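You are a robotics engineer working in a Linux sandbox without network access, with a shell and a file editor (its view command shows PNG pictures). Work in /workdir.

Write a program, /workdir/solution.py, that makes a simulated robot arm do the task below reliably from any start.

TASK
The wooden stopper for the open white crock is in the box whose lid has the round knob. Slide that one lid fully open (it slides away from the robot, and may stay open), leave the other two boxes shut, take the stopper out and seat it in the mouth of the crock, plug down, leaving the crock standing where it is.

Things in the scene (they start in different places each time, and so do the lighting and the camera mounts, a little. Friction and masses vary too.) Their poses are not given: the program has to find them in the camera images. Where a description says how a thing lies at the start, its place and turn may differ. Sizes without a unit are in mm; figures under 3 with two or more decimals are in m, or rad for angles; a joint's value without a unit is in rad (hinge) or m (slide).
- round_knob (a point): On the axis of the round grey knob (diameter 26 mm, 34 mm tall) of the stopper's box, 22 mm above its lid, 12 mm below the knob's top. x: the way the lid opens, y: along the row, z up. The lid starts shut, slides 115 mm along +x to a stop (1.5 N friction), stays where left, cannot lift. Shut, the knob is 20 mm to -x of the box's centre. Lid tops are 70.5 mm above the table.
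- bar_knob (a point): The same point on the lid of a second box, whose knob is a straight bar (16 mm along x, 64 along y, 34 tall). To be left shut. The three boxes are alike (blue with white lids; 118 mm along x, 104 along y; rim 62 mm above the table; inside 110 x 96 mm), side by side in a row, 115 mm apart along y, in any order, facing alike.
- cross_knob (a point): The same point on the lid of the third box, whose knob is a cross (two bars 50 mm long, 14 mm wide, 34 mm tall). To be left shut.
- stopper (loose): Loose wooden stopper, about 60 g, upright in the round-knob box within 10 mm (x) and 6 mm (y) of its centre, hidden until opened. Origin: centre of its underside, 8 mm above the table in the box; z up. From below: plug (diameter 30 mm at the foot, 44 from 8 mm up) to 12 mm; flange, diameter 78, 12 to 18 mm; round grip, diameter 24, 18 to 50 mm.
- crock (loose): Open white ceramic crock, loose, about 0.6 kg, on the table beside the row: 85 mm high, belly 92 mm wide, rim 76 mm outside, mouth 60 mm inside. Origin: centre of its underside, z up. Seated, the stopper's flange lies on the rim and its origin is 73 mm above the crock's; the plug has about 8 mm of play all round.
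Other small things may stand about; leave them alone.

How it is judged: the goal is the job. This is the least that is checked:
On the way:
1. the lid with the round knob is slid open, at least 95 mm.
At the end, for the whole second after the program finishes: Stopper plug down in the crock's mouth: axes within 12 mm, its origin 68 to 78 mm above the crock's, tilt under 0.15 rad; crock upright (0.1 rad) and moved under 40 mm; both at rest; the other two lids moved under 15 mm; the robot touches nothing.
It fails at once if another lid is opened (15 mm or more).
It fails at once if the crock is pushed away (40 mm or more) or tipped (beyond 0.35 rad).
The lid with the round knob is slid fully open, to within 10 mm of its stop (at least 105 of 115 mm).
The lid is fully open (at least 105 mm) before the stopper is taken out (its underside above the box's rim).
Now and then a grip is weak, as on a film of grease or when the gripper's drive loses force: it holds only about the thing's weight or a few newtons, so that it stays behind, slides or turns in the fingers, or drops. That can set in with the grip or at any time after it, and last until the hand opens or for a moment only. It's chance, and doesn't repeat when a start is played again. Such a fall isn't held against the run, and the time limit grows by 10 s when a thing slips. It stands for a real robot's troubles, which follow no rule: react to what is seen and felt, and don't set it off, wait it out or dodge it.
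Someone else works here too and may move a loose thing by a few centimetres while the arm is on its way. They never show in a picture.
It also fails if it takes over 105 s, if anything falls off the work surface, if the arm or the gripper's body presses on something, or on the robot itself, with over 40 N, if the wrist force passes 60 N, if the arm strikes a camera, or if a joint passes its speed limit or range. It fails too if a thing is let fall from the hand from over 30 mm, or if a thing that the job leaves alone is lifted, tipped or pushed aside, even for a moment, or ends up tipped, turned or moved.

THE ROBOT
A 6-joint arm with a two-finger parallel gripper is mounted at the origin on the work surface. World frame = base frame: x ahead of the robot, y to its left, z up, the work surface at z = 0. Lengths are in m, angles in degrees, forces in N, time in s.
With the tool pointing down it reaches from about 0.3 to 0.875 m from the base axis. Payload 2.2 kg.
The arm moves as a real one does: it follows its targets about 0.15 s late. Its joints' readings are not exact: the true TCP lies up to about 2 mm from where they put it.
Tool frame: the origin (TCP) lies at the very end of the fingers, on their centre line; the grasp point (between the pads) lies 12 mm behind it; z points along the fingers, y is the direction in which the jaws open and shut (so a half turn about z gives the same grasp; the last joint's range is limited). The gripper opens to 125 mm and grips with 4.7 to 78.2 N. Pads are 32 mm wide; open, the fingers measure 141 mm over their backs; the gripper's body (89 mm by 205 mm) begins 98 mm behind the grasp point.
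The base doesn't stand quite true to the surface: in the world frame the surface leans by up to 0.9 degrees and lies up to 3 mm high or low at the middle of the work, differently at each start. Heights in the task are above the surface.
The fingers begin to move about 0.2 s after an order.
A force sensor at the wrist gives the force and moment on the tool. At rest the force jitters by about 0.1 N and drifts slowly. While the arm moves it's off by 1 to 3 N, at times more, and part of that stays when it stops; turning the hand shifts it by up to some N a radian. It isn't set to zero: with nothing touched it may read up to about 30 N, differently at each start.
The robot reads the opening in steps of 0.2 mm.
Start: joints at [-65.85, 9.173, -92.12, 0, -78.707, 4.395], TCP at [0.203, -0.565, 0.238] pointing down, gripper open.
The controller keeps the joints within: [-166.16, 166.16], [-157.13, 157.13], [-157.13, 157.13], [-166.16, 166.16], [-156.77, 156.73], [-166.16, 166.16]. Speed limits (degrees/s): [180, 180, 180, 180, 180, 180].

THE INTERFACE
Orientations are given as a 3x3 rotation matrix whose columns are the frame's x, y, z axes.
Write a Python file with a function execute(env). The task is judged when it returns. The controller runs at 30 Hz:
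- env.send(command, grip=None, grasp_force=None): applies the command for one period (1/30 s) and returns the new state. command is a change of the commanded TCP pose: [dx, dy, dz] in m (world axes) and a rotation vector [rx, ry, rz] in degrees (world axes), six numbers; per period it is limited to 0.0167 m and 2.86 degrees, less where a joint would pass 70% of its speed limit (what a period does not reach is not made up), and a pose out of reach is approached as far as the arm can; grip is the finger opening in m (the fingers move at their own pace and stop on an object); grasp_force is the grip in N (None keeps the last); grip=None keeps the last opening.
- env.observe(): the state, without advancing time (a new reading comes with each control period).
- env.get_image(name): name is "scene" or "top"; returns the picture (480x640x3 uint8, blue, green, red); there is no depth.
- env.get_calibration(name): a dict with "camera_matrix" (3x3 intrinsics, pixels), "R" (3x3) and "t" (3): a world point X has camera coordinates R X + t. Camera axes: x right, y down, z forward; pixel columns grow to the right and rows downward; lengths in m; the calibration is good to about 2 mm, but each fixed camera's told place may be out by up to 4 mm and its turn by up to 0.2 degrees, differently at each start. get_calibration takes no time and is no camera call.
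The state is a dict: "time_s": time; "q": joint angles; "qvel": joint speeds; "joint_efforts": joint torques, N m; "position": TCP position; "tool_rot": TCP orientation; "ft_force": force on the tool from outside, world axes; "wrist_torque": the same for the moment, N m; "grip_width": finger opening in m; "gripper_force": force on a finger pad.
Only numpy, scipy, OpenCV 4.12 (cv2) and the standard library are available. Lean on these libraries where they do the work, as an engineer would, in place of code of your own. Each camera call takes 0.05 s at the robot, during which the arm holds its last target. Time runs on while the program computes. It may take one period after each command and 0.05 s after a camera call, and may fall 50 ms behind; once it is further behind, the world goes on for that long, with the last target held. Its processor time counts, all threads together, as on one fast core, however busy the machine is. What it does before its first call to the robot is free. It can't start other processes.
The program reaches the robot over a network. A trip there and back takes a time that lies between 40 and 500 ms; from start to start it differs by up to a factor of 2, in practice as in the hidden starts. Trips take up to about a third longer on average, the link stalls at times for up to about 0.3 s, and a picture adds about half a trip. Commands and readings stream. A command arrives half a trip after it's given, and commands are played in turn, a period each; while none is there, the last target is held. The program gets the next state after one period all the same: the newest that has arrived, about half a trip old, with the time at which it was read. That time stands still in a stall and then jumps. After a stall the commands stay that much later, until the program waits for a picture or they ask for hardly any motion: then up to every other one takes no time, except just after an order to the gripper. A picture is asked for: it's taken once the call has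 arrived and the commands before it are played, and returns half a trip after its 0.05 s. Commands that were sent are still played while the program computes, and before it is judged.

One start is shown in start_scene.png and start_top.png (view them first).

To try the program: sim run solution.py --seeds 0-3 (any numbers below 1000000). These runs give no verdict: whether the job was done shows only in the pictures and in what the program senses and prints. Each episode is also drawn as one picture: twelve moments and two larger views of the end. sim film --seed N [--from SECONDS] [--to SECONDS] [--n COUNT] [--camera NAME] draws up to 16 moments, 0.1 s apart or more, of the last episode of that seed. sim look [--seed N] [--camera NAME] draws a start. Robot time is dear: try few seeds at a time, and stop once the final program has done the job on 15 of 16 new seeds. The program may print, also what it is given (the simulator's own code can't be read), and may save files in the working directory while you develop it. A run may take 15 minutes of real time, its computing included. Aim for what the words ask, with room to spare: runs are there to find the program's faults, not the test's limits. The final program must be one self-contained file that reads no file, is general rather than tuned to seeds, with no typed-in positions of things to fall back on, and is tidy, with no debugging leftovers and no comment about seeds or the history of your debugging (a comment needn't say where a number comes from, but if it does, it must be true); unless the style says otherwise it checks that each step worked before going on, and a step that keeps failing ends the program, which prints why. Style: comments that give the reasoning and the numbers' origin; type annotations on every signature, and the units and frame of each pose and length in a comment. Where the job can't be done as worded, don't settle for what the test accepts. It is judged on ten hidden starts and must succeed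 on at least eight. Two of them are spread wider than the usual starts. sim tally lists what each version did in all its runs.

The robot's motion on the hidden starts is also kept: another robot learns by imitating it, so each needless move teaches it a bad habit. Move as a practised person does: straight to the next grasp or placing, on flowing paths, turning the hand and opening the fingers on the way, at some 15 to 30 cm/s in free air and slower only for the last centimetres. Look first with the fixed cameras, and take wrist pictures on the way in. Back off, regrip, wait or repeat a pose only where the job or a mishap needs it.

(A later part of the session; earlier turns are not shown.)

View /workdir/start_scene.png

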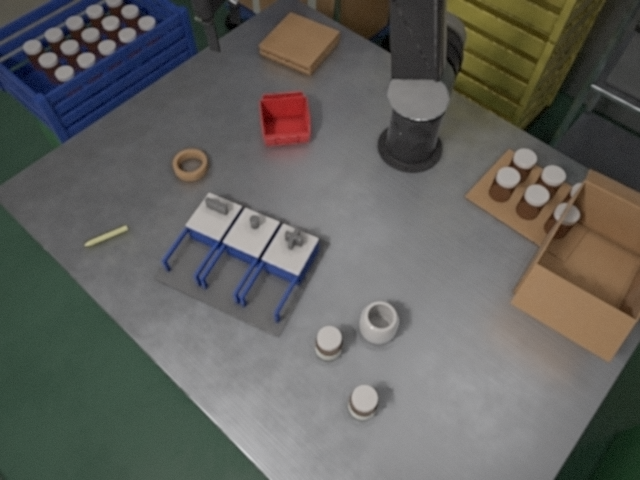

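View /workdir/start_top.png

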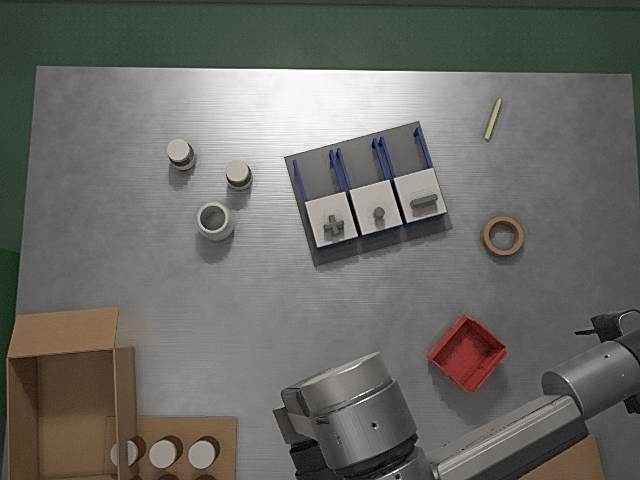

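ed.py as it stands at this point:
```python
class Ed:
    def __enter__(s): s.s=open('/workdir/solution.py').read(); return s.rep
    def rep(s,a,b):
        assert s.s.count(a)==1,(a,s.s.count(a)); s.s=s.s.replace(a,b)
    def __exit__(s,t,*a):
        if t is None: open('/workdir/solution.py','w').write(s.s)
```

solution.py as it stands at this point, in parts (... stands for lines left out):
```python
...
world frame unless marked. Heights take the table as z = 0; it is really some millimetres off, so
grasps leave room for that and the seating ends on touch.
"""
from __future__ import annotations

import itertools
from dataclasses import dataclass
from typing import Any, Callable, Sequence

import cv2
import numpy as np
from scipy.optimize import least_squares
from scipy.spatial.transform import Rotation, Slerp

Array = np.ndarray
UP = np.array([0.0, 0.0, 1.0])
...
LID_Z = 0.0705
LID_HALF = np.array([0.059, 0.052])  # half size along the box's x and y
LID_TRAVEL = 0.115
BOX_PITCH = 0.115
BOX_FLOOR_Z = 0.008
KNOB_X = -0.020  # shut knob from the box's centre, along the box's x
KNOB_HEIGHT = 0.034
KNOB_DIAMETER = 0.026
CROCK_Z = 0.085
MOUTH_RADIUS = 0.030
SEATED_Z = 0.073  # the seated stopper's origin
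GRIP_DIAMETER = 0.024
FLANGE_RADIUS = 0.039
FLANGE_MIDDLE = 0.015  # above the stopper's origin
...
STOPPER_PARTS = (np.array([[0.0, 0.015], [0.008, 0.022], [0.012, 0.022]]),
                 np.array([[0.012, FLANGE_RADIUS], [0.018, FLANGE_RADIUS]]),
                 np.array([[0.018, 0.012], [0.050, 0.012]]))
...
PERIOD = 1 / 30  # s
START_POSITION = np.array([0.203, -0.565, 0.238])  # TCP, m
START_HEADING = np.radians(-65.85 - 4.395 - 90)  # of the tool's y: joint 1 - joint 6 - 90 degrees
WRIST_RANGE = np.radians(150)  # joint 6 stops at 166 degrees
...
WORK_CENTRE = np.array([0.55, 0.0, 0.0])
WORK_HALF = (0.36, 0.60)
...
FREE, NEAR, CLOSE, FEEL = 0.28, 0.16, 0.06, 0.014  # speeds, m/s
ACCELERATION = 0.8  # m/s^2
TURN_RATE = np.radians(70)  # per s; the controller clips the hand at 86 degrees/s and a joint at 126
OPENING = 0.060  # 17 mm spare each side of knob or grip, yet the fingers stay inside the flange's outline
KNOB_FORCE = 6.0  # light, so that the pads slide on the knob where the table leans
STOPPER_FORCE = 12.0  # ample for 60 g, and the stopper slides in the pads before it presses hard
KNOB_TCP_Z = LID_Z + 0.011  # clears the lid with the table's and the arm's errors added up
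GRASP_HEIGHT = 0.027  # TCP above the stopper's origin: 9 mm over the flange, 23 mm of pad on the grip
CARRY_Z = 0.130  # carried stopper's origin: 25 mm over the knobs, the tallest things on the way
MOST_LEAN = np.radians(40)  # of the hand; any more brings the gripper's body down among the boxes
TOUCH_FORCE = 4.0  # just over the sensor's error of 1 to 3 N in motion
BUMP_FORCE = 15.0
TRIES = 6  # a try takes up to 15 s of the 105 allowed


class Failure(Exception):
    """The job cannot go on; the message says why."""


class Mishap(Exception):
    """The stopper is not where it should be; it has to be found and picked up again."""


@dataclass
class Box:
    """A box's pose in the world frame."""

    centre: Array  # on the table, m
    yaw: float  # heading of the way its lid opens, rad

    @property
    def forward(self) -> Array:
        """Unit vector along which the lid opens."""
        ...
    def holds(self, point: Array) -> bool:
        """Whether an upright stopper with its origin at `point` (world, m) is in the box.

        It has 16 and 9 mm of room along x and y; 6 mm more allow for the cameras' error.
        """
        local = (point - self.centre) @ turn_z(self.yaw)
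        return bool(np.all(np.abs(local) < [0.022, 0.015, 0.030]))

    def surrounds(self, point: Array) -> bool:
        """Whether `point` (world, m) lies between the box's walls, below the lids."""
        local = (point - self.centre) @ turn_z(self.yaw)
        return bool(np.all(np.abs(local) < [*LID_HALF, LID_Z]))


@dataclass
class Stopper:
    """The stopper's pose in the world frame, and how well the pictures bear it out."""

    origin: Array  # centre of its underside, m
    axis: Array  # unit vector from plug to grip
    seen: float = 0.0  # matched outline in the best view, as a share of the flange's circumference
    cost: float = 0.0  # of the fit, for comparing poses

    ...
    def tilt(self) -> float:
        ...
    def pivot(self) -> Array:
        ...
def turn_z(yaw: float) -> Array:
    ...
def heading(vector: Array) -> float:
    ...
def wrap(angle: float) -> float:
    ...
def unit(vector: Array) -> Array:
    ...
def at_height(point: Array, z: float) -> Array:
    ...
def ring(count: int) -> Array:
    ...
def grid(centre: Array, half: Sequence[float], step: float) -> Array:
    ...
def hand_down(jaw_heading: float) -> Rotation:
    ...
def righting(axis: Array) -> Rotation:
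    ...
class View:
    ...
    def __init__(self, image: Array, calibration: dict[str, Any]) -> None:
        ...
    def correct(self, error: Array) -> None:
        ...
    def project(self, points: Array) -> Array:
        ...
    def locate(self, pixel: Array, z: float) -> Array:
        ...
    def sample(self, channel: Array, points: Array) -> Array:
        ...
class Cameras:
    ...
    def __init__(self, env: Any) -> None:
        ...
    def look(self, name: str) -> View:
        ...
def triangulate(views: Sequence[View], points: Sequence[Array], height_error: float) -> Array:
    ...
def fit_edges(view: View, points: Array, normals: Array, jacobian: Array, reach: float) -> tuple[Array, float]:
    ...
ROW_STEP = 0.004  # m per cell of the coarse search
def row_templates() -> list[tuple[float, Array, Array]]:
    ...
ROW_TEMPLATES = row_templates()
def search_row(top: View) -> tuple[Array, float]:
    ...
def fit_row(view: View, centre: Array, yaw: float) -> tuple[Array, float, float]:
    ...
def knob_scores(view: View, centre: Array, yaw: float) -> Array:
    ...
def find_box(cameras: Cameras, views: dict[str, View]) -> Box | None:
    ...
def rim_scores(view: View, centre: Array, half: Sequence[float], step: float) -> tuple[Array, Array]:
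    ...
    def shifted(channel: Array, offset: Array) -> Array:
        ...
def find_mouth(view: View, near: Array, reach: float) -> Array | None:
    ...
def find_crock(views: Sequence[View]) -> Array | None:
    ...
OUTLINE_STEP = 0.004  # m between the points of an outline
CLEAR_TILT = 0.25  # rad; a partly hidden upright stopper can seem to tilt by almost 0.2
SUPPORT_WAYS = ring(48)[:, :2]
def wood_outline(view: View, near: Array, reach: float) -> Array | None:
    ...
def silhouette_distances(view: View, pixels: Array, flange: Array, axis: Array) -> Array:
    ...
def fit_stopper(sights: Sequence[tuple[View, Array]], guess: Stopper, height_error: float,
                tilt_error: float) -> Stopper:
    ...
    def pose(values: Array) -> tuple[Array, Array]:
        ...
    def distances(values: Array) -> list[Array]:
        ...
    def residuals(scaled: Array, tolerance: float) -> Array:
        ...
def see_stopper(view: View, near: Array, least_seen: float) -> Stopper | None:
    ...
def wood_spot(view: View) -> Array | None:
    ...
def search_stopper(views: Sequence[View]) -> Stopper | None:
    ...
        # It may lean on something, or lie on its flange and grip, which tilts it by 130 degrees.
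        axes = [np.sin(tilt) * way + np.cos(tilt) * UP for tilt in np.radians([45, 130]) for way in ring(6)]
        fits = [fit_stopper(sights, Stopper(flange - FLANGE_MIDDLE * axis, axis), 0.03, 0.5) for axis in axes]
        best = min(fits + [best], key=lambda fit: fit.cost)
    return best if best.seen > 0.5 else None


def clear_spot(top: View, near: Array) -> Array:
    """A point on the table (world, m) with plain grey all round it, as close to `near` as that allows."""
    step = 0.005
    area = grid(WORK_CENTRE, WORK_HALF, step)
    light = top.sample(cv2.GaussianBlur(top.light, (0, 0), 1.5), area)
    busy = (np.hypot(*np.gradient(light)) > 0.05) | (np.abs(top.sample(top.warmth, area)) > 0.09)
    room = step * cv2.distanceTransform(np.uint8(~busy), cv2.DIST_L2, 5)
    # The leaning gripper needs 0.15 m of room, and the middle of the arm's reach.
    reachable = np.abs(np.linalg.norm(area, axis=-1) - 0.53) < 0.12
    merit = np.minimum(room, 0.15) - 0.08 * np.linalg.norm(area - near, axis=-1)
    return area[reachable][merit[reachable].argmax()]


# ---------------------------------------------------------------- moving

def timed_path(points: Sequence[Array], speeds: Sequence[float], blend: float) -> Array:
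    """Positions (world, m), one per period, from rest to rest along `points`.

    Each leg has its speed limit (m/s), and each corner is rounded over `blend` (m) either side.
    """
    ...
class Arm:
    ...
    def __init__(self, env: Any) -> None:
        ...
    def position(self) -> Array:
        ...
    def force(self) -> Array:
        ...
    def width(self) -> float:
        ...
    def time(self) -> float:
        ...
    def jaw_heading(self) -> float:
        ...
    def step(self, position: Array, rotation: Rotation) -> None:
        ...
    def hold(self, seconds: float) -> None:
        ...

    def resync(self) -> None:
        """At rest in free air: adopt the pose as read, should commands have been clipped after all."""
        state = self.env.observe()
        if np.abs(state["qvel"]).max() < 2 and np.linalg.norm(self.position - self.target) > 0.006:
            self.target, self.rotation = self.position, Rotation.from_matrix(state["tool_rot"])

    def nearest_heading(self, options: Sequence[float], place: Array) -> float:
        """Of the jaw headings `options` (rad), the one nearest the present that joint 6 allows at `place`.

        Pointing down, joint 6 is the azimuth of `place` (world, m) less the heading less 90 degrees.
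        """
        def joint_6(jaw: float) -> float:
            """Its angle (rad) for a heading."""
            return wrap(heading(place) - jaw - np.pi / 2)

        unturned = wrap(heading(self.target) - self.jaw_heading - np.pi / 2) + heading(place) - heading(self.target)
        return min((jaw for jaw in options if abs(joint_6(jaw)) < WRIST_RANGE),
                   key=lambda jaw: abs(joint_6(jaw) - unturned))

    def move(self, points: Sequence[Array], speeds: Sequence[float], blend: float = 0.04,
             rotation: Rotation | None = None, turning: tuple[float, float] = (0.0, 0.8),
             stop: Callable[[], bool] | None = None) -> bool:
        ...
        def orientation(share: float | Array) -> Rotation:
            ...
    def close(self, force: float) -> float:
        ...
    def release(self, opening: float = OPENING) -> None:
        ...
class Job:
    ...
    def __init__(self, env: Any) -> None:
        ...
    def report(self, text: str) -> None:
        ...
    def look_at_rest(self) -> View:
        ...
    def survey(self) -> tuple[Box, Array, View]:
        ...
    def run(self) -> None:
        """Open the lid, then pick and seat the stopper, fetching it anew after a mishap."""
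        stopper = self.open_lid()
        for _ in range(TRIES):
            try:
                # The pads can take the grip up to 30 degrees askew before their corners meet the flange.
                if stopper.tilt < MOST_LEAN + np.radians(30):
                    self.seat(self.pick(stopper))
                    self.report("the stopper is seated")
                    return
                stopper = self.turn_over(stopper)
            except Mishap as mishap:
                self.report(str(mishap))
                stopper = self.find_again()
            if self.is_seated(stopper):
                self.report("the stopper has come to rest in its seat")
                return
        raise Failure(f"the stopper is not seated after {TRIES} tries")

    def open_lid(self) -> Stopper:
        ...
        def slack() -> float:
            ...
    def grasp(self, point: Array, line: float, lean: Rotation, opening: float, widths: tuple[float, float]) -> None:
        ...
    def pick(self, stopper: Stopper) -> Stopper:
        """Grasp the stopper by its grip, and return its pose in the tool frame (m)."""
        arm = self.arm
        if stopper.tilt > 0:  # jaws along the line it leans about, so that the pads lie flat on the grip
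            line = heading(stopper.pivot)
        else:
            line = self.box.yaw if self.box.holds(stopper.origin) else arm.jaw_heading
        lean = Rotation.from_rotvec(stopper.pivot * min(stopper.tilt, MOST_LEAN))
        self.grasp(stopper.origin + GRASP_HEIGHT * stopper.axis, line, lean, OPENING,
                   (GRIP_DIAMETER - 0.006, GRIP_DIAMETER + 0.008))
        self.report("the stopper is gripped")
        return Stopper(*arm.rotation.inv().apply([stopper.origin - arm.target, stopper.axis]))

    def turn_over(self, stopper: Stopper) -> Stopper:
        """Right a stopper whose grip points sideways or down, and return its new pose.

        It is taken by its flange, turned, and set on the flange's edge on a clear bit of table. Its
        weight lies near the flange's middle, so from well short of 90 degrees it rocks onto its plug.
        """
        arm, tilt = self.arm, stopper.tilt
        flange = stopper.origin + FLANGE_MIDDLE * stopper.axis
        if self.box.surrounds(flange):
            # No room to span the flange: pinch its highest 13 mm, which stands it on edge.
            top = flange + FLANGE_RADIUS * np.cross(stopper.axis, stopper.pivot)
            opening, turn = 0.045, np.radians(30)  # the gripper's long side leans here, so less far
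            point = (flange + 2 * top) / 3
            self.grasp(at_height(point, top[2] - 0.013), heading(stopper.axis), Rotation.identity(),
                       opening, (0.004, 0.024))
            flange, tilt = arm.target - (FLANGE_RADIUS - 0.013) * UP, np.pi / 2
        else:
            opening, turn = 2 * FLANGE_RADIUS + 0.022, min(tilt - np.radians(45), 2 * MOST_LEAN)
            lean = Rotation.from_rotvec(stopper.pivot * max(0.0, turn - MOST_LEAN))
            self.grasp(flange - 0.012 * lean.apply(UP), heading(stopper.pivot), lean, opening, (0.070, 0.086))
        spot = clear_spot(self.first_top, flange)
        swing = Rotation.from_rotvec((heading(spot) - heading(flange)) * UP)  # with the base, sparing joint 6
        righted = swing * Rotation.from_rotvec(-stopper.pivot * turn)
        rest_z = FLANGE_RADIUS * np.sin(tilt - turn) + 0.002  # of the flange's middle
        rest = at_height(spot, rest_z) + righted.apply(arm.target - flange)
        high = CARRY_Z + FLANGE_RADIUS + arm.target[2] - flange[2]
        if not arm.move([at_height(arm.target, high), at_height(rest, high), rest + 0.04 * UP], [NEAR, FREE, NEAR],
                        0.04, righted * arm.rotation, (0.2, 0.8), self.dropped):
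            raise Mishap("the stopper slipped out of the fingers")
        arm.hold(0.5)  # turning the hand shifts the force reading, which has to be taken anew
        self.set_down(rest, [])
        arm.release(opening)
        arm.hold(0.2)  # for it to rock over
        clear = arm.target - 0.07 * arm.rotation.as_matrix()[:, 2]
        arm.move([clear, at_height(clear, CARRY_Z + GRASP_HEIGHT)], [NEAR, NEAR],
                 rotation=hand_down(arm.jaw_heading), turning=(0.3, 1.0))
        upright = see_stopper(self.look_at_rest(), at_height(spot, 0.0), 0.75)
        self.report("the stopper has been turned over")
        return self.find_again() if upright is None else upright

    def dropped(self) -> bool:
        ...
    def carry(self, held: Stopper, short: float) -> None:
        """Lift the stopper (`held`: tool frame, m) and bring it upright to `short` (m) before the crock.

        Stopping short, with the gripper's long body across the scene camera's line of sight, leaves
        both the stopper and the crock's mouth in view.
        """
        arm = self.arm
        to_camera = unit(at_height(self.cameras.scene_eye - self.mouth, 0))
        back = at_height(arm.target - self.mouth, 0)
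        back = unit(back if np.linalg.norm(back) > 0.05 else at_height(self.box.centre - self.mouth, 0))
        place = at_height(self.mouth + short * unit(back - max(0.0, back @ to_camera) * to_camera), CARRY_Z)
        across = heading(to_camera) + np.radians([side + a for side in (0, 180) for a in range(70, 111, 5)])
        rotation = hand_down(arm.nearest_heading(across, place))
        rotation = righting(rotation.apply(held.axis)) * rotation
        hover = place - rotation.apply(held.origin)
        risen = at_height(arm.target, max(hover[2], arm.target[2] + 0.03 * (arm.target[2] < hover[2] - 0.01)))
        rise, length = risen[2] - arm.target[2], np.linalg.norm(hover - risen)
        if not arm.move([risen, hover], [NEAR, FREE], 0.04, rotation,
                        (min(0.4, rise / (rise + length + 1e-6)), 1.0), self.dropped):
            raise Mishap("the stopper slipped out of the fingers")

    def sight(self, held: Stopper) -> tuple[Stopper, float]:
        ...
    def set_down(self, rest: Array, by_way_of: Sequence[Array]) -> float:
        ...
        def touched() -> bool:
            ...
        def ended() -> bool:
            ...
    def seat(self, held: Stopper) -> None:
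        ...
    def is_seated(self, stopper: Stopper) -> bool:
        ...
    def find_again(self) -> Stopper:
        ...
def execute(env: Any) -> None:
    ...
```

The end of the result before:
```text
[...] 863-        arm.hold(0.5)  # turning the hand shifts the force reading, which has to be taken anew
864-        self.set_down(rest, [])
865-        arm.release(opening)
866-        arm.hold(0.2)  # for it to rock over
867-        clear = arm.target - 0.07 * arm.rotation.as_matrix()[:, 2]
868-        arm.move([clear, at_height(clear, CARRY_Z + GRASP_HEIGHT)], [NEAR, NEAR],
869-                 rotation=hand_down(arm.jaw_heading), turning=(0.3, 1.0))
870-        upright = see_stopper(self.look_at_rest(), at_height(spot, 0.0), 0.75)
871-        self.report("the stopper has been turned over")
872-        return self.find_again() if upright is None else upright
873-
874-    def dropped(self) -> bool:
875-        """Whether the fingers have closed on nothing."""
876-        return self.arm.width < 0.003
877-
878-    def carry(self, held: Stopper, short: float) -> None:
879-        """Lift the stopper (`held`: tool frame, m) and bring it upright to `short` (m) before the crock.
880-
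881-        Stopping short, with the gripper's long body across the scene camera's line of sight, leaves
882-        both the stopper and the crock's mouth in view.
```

```bash
cd /workdir; wc -l solution.py; python3 -c "
import pickle,numpy as np
np.set_printoptions(precision=0,suppress=True,linewidth=200)
for k,a,b in ((18,13,21),):
  log,pics=pickle.load(open(f'logs/l{k}.pkl','rb'));f0=log[0][2]['ft_force']
  for i,(p,o,s) in enumerate(log):
    if a<s['time_s']<b and i%8==0: print('%.1f'%s['time_s'],p*1e3,(s['position']-p)*1e3,s['q'],s['qvel'],s['ft_force']-f0,round(s['grip_width']*1e3))
"
```

```text
1017 solution.py
13.1 [431.  98. 150.] [-1. 62.  8.] [  26.   -8. -118.   -0.  -70.   60.] [-0.  0. -0. -0.  0. -1.] [0. 0. 0.] 60
13.4 [432.  24. 141.] [ -1. 115.  14.] [  22.   -7. -117.    2.  -71.   54.] [-34.   8.   6.  15. -11. -40.] [-0. -0.  1.] 93
13.7 [433. -49. 132.] [ -0. 132.  16.] [  11.   -3. -114.    6.  -75.   42.] [-45.  24.  18.  13. -21. -50.] [-0. -1.  1.] 100
14.0 [ 433. -113.  125.] [  1. 126.  15.] [  -1.    6. -108.    9.  -82.   29.] [-44.  43.  33.   7. -31. -45.] [ 0.  1. -1.] 100
14.3 [ 421. -124.  105.] [14. 60. 24.] [-11.  19. -97.  10. -91.  19.] [-32.  46.  40.  -3. -32. -31.] [2. 2. 1.] 100
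14.5 [ 398. -110.   73.] [36. -9. 46.] [-17.  29. -88.   9. -98.  13.] [-12.  27.  20.  -2. -17. -12.] [-1. -2. -0.] 100
14.8 [375. -95.  40.] [ 43. -26.  58.] [-18.  32. -88.   9. -99.  12.] [  1.  -1. -15.   2.  11.  -2.] [-0.  1.  0.] 100
15.0 [363. -88.  23.] [ 33. -20.  46.] [-18.  31. -93.   9. -95.  12.] [  2.  -2. -18.   1.  16.  -1.] [-1. -1.  1.] 100
15.3 [355. -83.  13.] [ 17. -10.  25.] [-17.  31. -97.   9. -91.  11.] [  2.   0. -13.   1.  12.  -1.] [-0.  2. -2.] 100
15.6 [355. -83.  13.] [ 7. -4.  9.] [ -17.   31. -100.   10.  -88.   11.] [ 1.  0. -6.  1.  6. -0.] [-0.  0.  1.] 100
15.8 [355. -83.  13.] [0. 0. 1.] [ -17.   31. -101.   10.  -87.   11.] [ 0.  0. -1. -0.  1.  0.] [-1.  1.  0.] 100
16.1 [355. -83.  14.] [ 0.  0. -0.] [ -16.   31. -101.   10.  -87.   11.] [ 0.  0. -0. -0.  0. -0.] [-0.  0.  1.] 76
16.4 [355. -83.  41.] [  0.   0. -28.] [ -16.   31. -101.   10.  -87.   11.] [-0.  0.  0.  0.  0.  0.] [0. 0. 2.] 76
16.7 [355. -83.  77.] [ -0.   0. -62.] [ -17.   31. -101.   10.  -87.   11.] [-0. -4. -1.  0. -5.  1.] [ 0.  1. -3.] 76
16.9 [355. -83. 112.] [ -0.   1. -71.] [ -16.   28. -101.   10.  -90.   12.] [  0. -13.  -0.   0. -12.   2.] [-1. -1.  0.] 76
17.2 [356. -76. 146.] [ -2.  -6. -67.] [ -16.   25. -101.   10.  -93.   12.] [  0. -15.  -1.   0.  -9.   0.] [-0.  0. -1.] 76
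17.4 [362. -41. 160.] [ -6. -42. -55.] [ -16.   20. -102.    9.  -94.   12.] [  3. -33. -15.  -3.   1.  -6.] [ 0.  1. -1.] 76
17.7 [372.  20. 160.] [-15. -95. -12.] [ -14.    5. -111.    8.  -89.    9.] [ 14. -62. -36.  -3.  27.  -8.] [0. 1. 1.] 76
18.0 [382.  81. 160.] [ -21. -125.    3.] [  -8.  -12. -122.    8.  -80.    9.] [ 36. -73. -51.  -5.  42.  10.] [ 2. -0.  1.] 76
18.2 [390. 132. 156.] [ -21. -113.    8.] [   7.  -35. -137.    3.  -68.   17.] [ 67. -76. -54. -34.  39.  51.] [-1.  1. -1.] 76
18.5 [393. 150. 128.] [-15. -78.  34.] [  26.  -51. -149.  -10.  -60.   35.] [ 87. -52. -45. -69.  21.  88.] [ 1.  1. -0.] 76
18.8 [393. 150.  92.] [  5. -14.  72.] [  46.  -54. -157.  -29.  -54.   58.] [ 35.  29.  -3. -51.  23.  58.] [1. 1. 1.] 76
19.1 [393. 150.  65.] [21. 13. 84.] [  50.  -46. -157.  -38.  -48.   68.] [ -0.  29.  -0. -18.  22.  24.] [ 2. -0. -1.] 76
19.3 [393. 150.  63.] [29. 21. 58.] [  49.  -39. -157.  -42.  -43.   74.] [ -5.  28.   0. -17.  22.  22.] [ 0. -0. -1.] 76
19.6 [393. 150.  63.] [34. 25. 32.] [  48.  -33. -157.  -46.  -38.   78.] [-2.  9. -0. -6.  8.  7.] [ 1.  1. -1.] 76
19.8 [393. 150.  49.] [35. 27. 44.] [  48.  -32. -157.  -46.  -38.   79.] [-0.  2.  0. -1.  1.  1.] [ 1.  0. -0.] 76
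20.1 [393. 150.  31.] [36. 28. 59.] [  48.  -32. -157.  -47.  -37.   80.] [-2.  9.  0. -9.  8. 10.] [1. 0. 1.] 76
20.3 [393. 150.  27.] [37. 28. 48.] [  47.  -29. -157.  -50.  -35.   82.] [ -3.  13.  -0. -13.   8.  14.] [ 1. -1. -2.] 76
20.7 [393. 150.  25.] [39. 30. 35.] [  47.  -25. -157.  -54.  -32.   87.] [-1.  3.  0. -4.  2.  4.] [ 1.  0. -1.] 76
20.9 [393. 150.  25.] [40. 31. 34.] [  46.  -24. -157.  -54.  -32.   88.] [-1.  3.  0. -3.  2.  4.] [ 1.  0. -0.] 76
```

```bash
cd /workdir; python3 - <<'E'
from ed import Ed
s=open('solution.py').read()
a=s.index('def clear_spot('); b=s.index('# ---------------------------------------------------------------- moving')
c=s.index('    def turn_over(self'); d=s.index('        arm.hold(0.5)')
e=s.index('\n    def surrounds('); f=s.index('\n\n@dataclass\nclass Stopper')
with Ed() as rep:
    rep(s[e:f],'')
    rep(s[a:b],'''class FreeTable:
    """Where the first top picture shows nothing but plain grey table."""

    def __init__(self, top: View) -> None:
        step = 0.005
        area = grid(WORK_CENTRE, WORK_HALF, step)
        light = top.sample(cv2.GaussianBlur(top.light, (0, 0), 1.5), area)
        busy = (np.hypot(*np.gradient(light)) > 0.05) | (np.abs(top.sample(top.warmth, area)) > 0.09)
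        self.points = area.reshape(-1, 3)  # world, m
        self.room = step * cv2.distanceTransform(np.uint8(~busy), cv2.DIST_L2, 5).ravel()  # round each, m

    def room_at(self, point: Array) -> float:
        """Distance (m) from `point` (world, m) to the nearest thing."""
        return float(self.room[np.linalg.norm(self.points - point, axis=1).argmin()])

    def spot(self, near: Array) -> Array:
        """A point (world, m) in the middle of the arm's reach with room for a leaning gripper, 0.15 m.

        It is as close to `near` (world, m) as that allows.
        """
        merit = np.minimum(self.room, 0.15) - 0.08 * np.linalg.norm(self.points - near, axis=1)
        reachable = np.abs(np.linalg.norm(self.points, axis=1) - 0.53) < 0.12
        return self.points[reachable][merit[reachable].argmax()]


''')
    rep(s[c:d],'''    def turn_over(self, stopper: Stopper) -> Stopper:
        """Right a stopper whose grip points sideways or down, and return its new pose.

        It is taken by its flange, turned, and set on the flange's edge on a clear bit of table. Its
        weight lies near the flange's middle, so from well short of 90 degrees it rocks onto its plug.
        """
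        arm, table, tilt = self.arm, FreeTable(self.first_top), stopper.tilt
        flange = stopper.origin + FLANGE_MIDDLE * stopper.axis
        side = np.cross(stopper.pivot, UP)  # to which the grip points, and so the hand has to lean
        if (table.room_at(flange) > 0.05 and table.room_at(flange + 0.1 * side) > 0.09
                and 0.3 < np.linalg.norm(flange + 0.2 * side) < 0.8):  # room for fingers, body and wrist
            opening, turn = 2 * FLANGE_RADIUS + 0.022, min(tilt - np.radians(45), 2 * MOST_LEAN)
            lean = Rotation.from_rotvec(stopper.pivot * max(0.0, turn - MOST_LEAN))
            self.grasp(flange - 0.012 * lean.apply(UP), heading(stopper.pivot), lean, opening, (0.070, 0.086))
        else:
            # Among other things the hand stays upright and pinches the flange's highest 13 mm. That
            # stands it about on edge; should it fall back the wrong way, it then lies in the open.
            top = flange + FLANGE_RADIUS * np.cross(stopper.axis, stopper.pivot)
            opening, turn, tilt = 0.050, np.radians(35), np.pi / 2
            self.grasp(at_height((flange + 2 * top) / 3, top[2] - 0.013), heading(side), Rotation.identity(),
                       opening, (0.004, 0.035))
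            flange = arm.target - (FLANGE_RADIUS - 0.013) * UP
        spot = table.spot(flange)
        # The hand leans sideways as seen from the base; towards the base, the elbow would meet its stop.
        swings = heading(spot) - heading(side) + ACROSS
        swing = arm.nearest_heading(arm.jaw_heading + swings, spot) - arm.jaw_heading
        righted = Rotation.from_rotvec(swing * UP) * Rotation.from_rotvec(-stopper.pivot * turn)
        rest_z = FLANGE_RADIUS * np.sin(tilt - turn) + 0.002  # of the flange's middle
        rest = at_height(spot, rest_z) + righted.apply(arm.target - flange)
        high = CARRY_Z + FLANGE_RADIUS + arm.target[2] - flange[2]
        if not arm.move([at_height(arm.target, high), at_height(rest, high), rest + 0.04 * UP], [NEAR, FREE, NEAR],
                        0.04, righted * arm.rotation, (0.25, 0.8), self.dropped):
            raise Mishap("the stopper slipped out of the fingers")
''')
    rep('''        across = heading(to_camera) + np.radians([side + a for side in (0, 180) for a in range(70, 111, 5)])
        rotation = hand_down(arm.nearest_heading(across, place))''','''        rotation = hand_down(arm.nearest_heading(heading(to_camera) + ACROSS, place))''')
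    rep('''TOUCH_FORCE =''','''ACROSS = np.radians(np.r_[70:111:5, 250:291:5])  # turns that count as square to a direction
TOUCH_FORCE =''')
    rep("def nearest_heading(self, options: Sequence[float],","def nearest_heading(self, options: Iterable[float],")
    rep("Callable, Sequence","Callable, Iterable, Sequence")
    rep('''        arm.hold(0.5)  # turning the hand shifts the force reading, which has to be taken anew
''','''        arm.hold(0.8)  # turning the hand shifts the force reading, which has to be taken anew
        arm.resync()
''')
    rep('''        upright = see_stopper(self.look_at_rest(), at_height(spot, 0.0), 0.75)
        self.report("the stopper has been turned over")
        return self.find_again() if upright is None else upright
''','''        self.report("the stopper has been turned and set down")
        return self.find_again()
''')
    rep('''        lean = Rotation.from_rotvec(stopper.pivot * min(stopper.tilt, MOST_LEAN))
''','''        lean = Rotation.from_rotvec(stopper.pivot * max(0.0, stopper.tilt - ASKEW))
''')
    rep('''                # The pads can take the grip up to 30 degrees askew before their corners meet the flange.
                if stopper.tilt < MOST_LEAN + np.radians(30):''','''                if stopper.tilt < MOST_LEAN + ASKEW:''')
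    rep('''ACROSS =''','''ASKEW = np.radians(20)  # of the pads on a tilted grip; their corners then stay 3 mm off the flange
ACROSS =''')
E
cat > droprun.sh <<'E'
cat solution.py drophook.py wrap_body.py > devdrop.py; sim run devdrop.py --seeds $1 | cut -c1-230
E
cat >> drophook.py <<'E'
DIST=[0.165,0.175,0.185]
E
sh droprun.sh 13-17
```

```text
seed 13: ran (23.01 s, 0.12 s of it while the program computed)
  peaks (forces smoothed over 0.04 s; joint_speed as a share of its limit): {'wrist_N': 24.47, 'joint_speed': 0.34}
  printed:
    FAKE shift dir 23
      6.4 s  the lid is at its stop, slid 115 mm
          seen 0.44      see [3.8, -4.4, -0.0]
      9.0 s  the stopper is gripped
    INJECT 0.185
     11.1 s  the stopper slipped out of the fingers
          seen 0.44      see [-49.9, 46.2, -0.0]
          search Stopper(origin=array([ 0.46229139, -0.12492957,  0.10515891]), axis=array([-0.12613549,  0.05214357,  0.99064165]), seen=np.float64(0.9304442826910805), cost=np.float64(37.81096363758779))
     15.3 s  the stopper is gripped
          seen 0.77      see [-2.4, -1.7, -0.0]
     20.0 s  the mouth was 39 mm from where it was last seen; touched +3 mm from the seat's height
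          seen 0.83      see [-0.0, 0.5, -0.0]
     21.5 s  the stopper is seated
    log 19
seed 14: ran (35.73 s, 1.04 s of it while the program computed)
  peaks (forces smoothed over 0.04 s; joint_speed as a share of its limit): {'wrist_N': 21.65, 'joint_speed': 0.48}
  printed:
    FAKE shift dir 305
      6.2 s  the lid is at its stop, slid 115 mm
          seen 0.54      see [5.9, -8.7, -0.0]
      8.7 s  the stopper is gripped
    INJECT 0.175
     11.0 s  the stopper slipped out of the fingers
          see None
          search Stopper(origin=array([ 0.3149866 , -0.10843615,  0.04115713]), axis=array([ 0.72862584,  0.08796699, -0.67923942]), seen=np.float64(0.8651499470636362), cost=np.float64(33.44850730500489))
     24.5 s  the stopper has been turned and set down
          see None
          search Stopper(origin=array([0.3898563 , 0.13820451, 0.00165427]), axis=array([ 0.00251193, -0.04662463,  0.99890932]), seen=np.float64(0.9957386183185247), cost=np.float64(70.36732065079781))
     28.1 s  the stopper is gripped
          seen 0.70      see [-0.2, -1.4, 0.0]
     32.9 s  the mouth was 41 mm from where it was last seen; touched +2 mm from the seat's height
          seen 0.95      see [-0.4, 3.2, -0.0]
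     34.3 s  the stopper is seated
    log 22
seed 15: ran (31.42 s, 2.73 s of it while the program computed)
  peaks (forces smoothed over 0.04 s; joint_speed as a share of its limit): {'wrist_N': 12.92, 'joint_speed': 0.24}
  printed:
    FAKE shift dir 176
      6.5 s  the lid is at its stop, slid 115 mm
          seen 0.56      see [-1.7, 3.2, 0.0]
      9.2 s  the stopper is gripped
     10.2 s  the stopper slipped out of the fingers
          seen 0.52      see [-6.5, 2.6, 0.0]
     13.1 s  the stopper is gripped
    INJECT 0.165
     15.2 s  the stopper slipped out of the fingers
          seen 0.15      see None
          search None
          seen 0.15      see None
          search None
          seen 0.20      see None
          search None
          seen 0.13      see None
          search None
    Stopped: cannot find the stopper
    log 21
seed 16: ran (25.35 s, 0.12 s of it while the program computed)
  peaks (forces smoothed over 0.04 s; joint_speed as a share of its limit): {'wrist_N': 24.92, 'joint_speed': 0.21}
  printed:
    FAKE shift dir 319
      6.9 s  the lid is at its stop, slid 115 mm
          seen 0.47      see [-8.4, -6.2, -0.0]
      9.6 s  the stopper is gripped
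    INJECT 0.165
     11.9 s  the stopper slipped out of the fingers
          seen 0.59      see [-11.8, -2.1, 0.0]
     16.2 s  the stopper is gripped
          seen 0.75      see [-5.1, -3.0, 0.0]
     22.1 s  the mouth was 40 mm from where it was last seen; touched -2 mm from the seat's height
          seen 0.95      see [2.6, 2.5, 0.0]
     23.9 s  the stopper is seated
    log 20
seed 17: ran (48.05 s, 2.05 s of it while the program computed)
  peaks (forces smoothed over 0.04 s; joint_speed as a share of its limit): {'wrist_N': 44.53, 'joint_speed': 0.44}
  printed:
    FAKE shift dir 333
      7.5 s  the lid is at its stop, slid 115 mm
          seen 0.57      see [-1.9, -5.1, 0.0]
     10.0 s  the stopper is gripped
    INJECT 0.165
     13.2 s  the stopper slipped out of the fingers
          see None
          search Stopper(origin=array([0.4940019 , 0.18031926, 0.02430734]), axis=array([-0.08590436,  0.71684354,  0.6919218 ]), seen=np.float64(0.5876490206469983), cost=np.float64(91.11747050398711))
     18.2 s  the fingers met something on the way to the stopper
          see None
          search Stopper(origin=array([0.49020175, 0.20082986, 0.04711857]), axis=array([ 0.11565437, -0.7186806 , -0.68565462]), seen=np.float64(0.7345612758087477), cost=np.float64(68.15323264732473))
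     26.1 s  the stopper slipped out of the fingers
          see None
          search Stopper(origin=array([0.48754382, 0.20672153, 0.04675579]), axis=array([-0.05545235, -0.74464401, -0.66515437]), seen=np.float64(0.6366197723675814), cost=np.float64(118.79863918466843))
     36.2 s  the stopper has been turned and set down
          see None
          search Stopper(origin=array([0.31432737, 0.26680839, 0.00516518]), axis=array([ 0.08512293, -0.03674376,  0.99569272]), seen=np.float64(1.0283857861322467), cost=np.float64(71.04696629445087))
     40.3 s  the stopper is gripped
          seen 0.90      see [-6.2, 0.5, 0.0]
     45.0 s  the mouth was 39 mm from where it was last seen; touched +3 mm from the seat's height
          seen 1.00      see [3.9, 0.8, -0.0]
     46.5 s  the stopper is seated
    log 23
seed 13 drawn, picture: /workdir/pics/film_41_13.png
seed 14 drawn, picture: /workdir/pics/film_41_14.png
seed 15 drawn, picture: /workdir/pics/film_41_15.png
seed 16 drawn, picture: /workdir/pics/film_41_16.png
seed 17 drawn, picture: /workdir/pics/film_41_17.png
5 run
```

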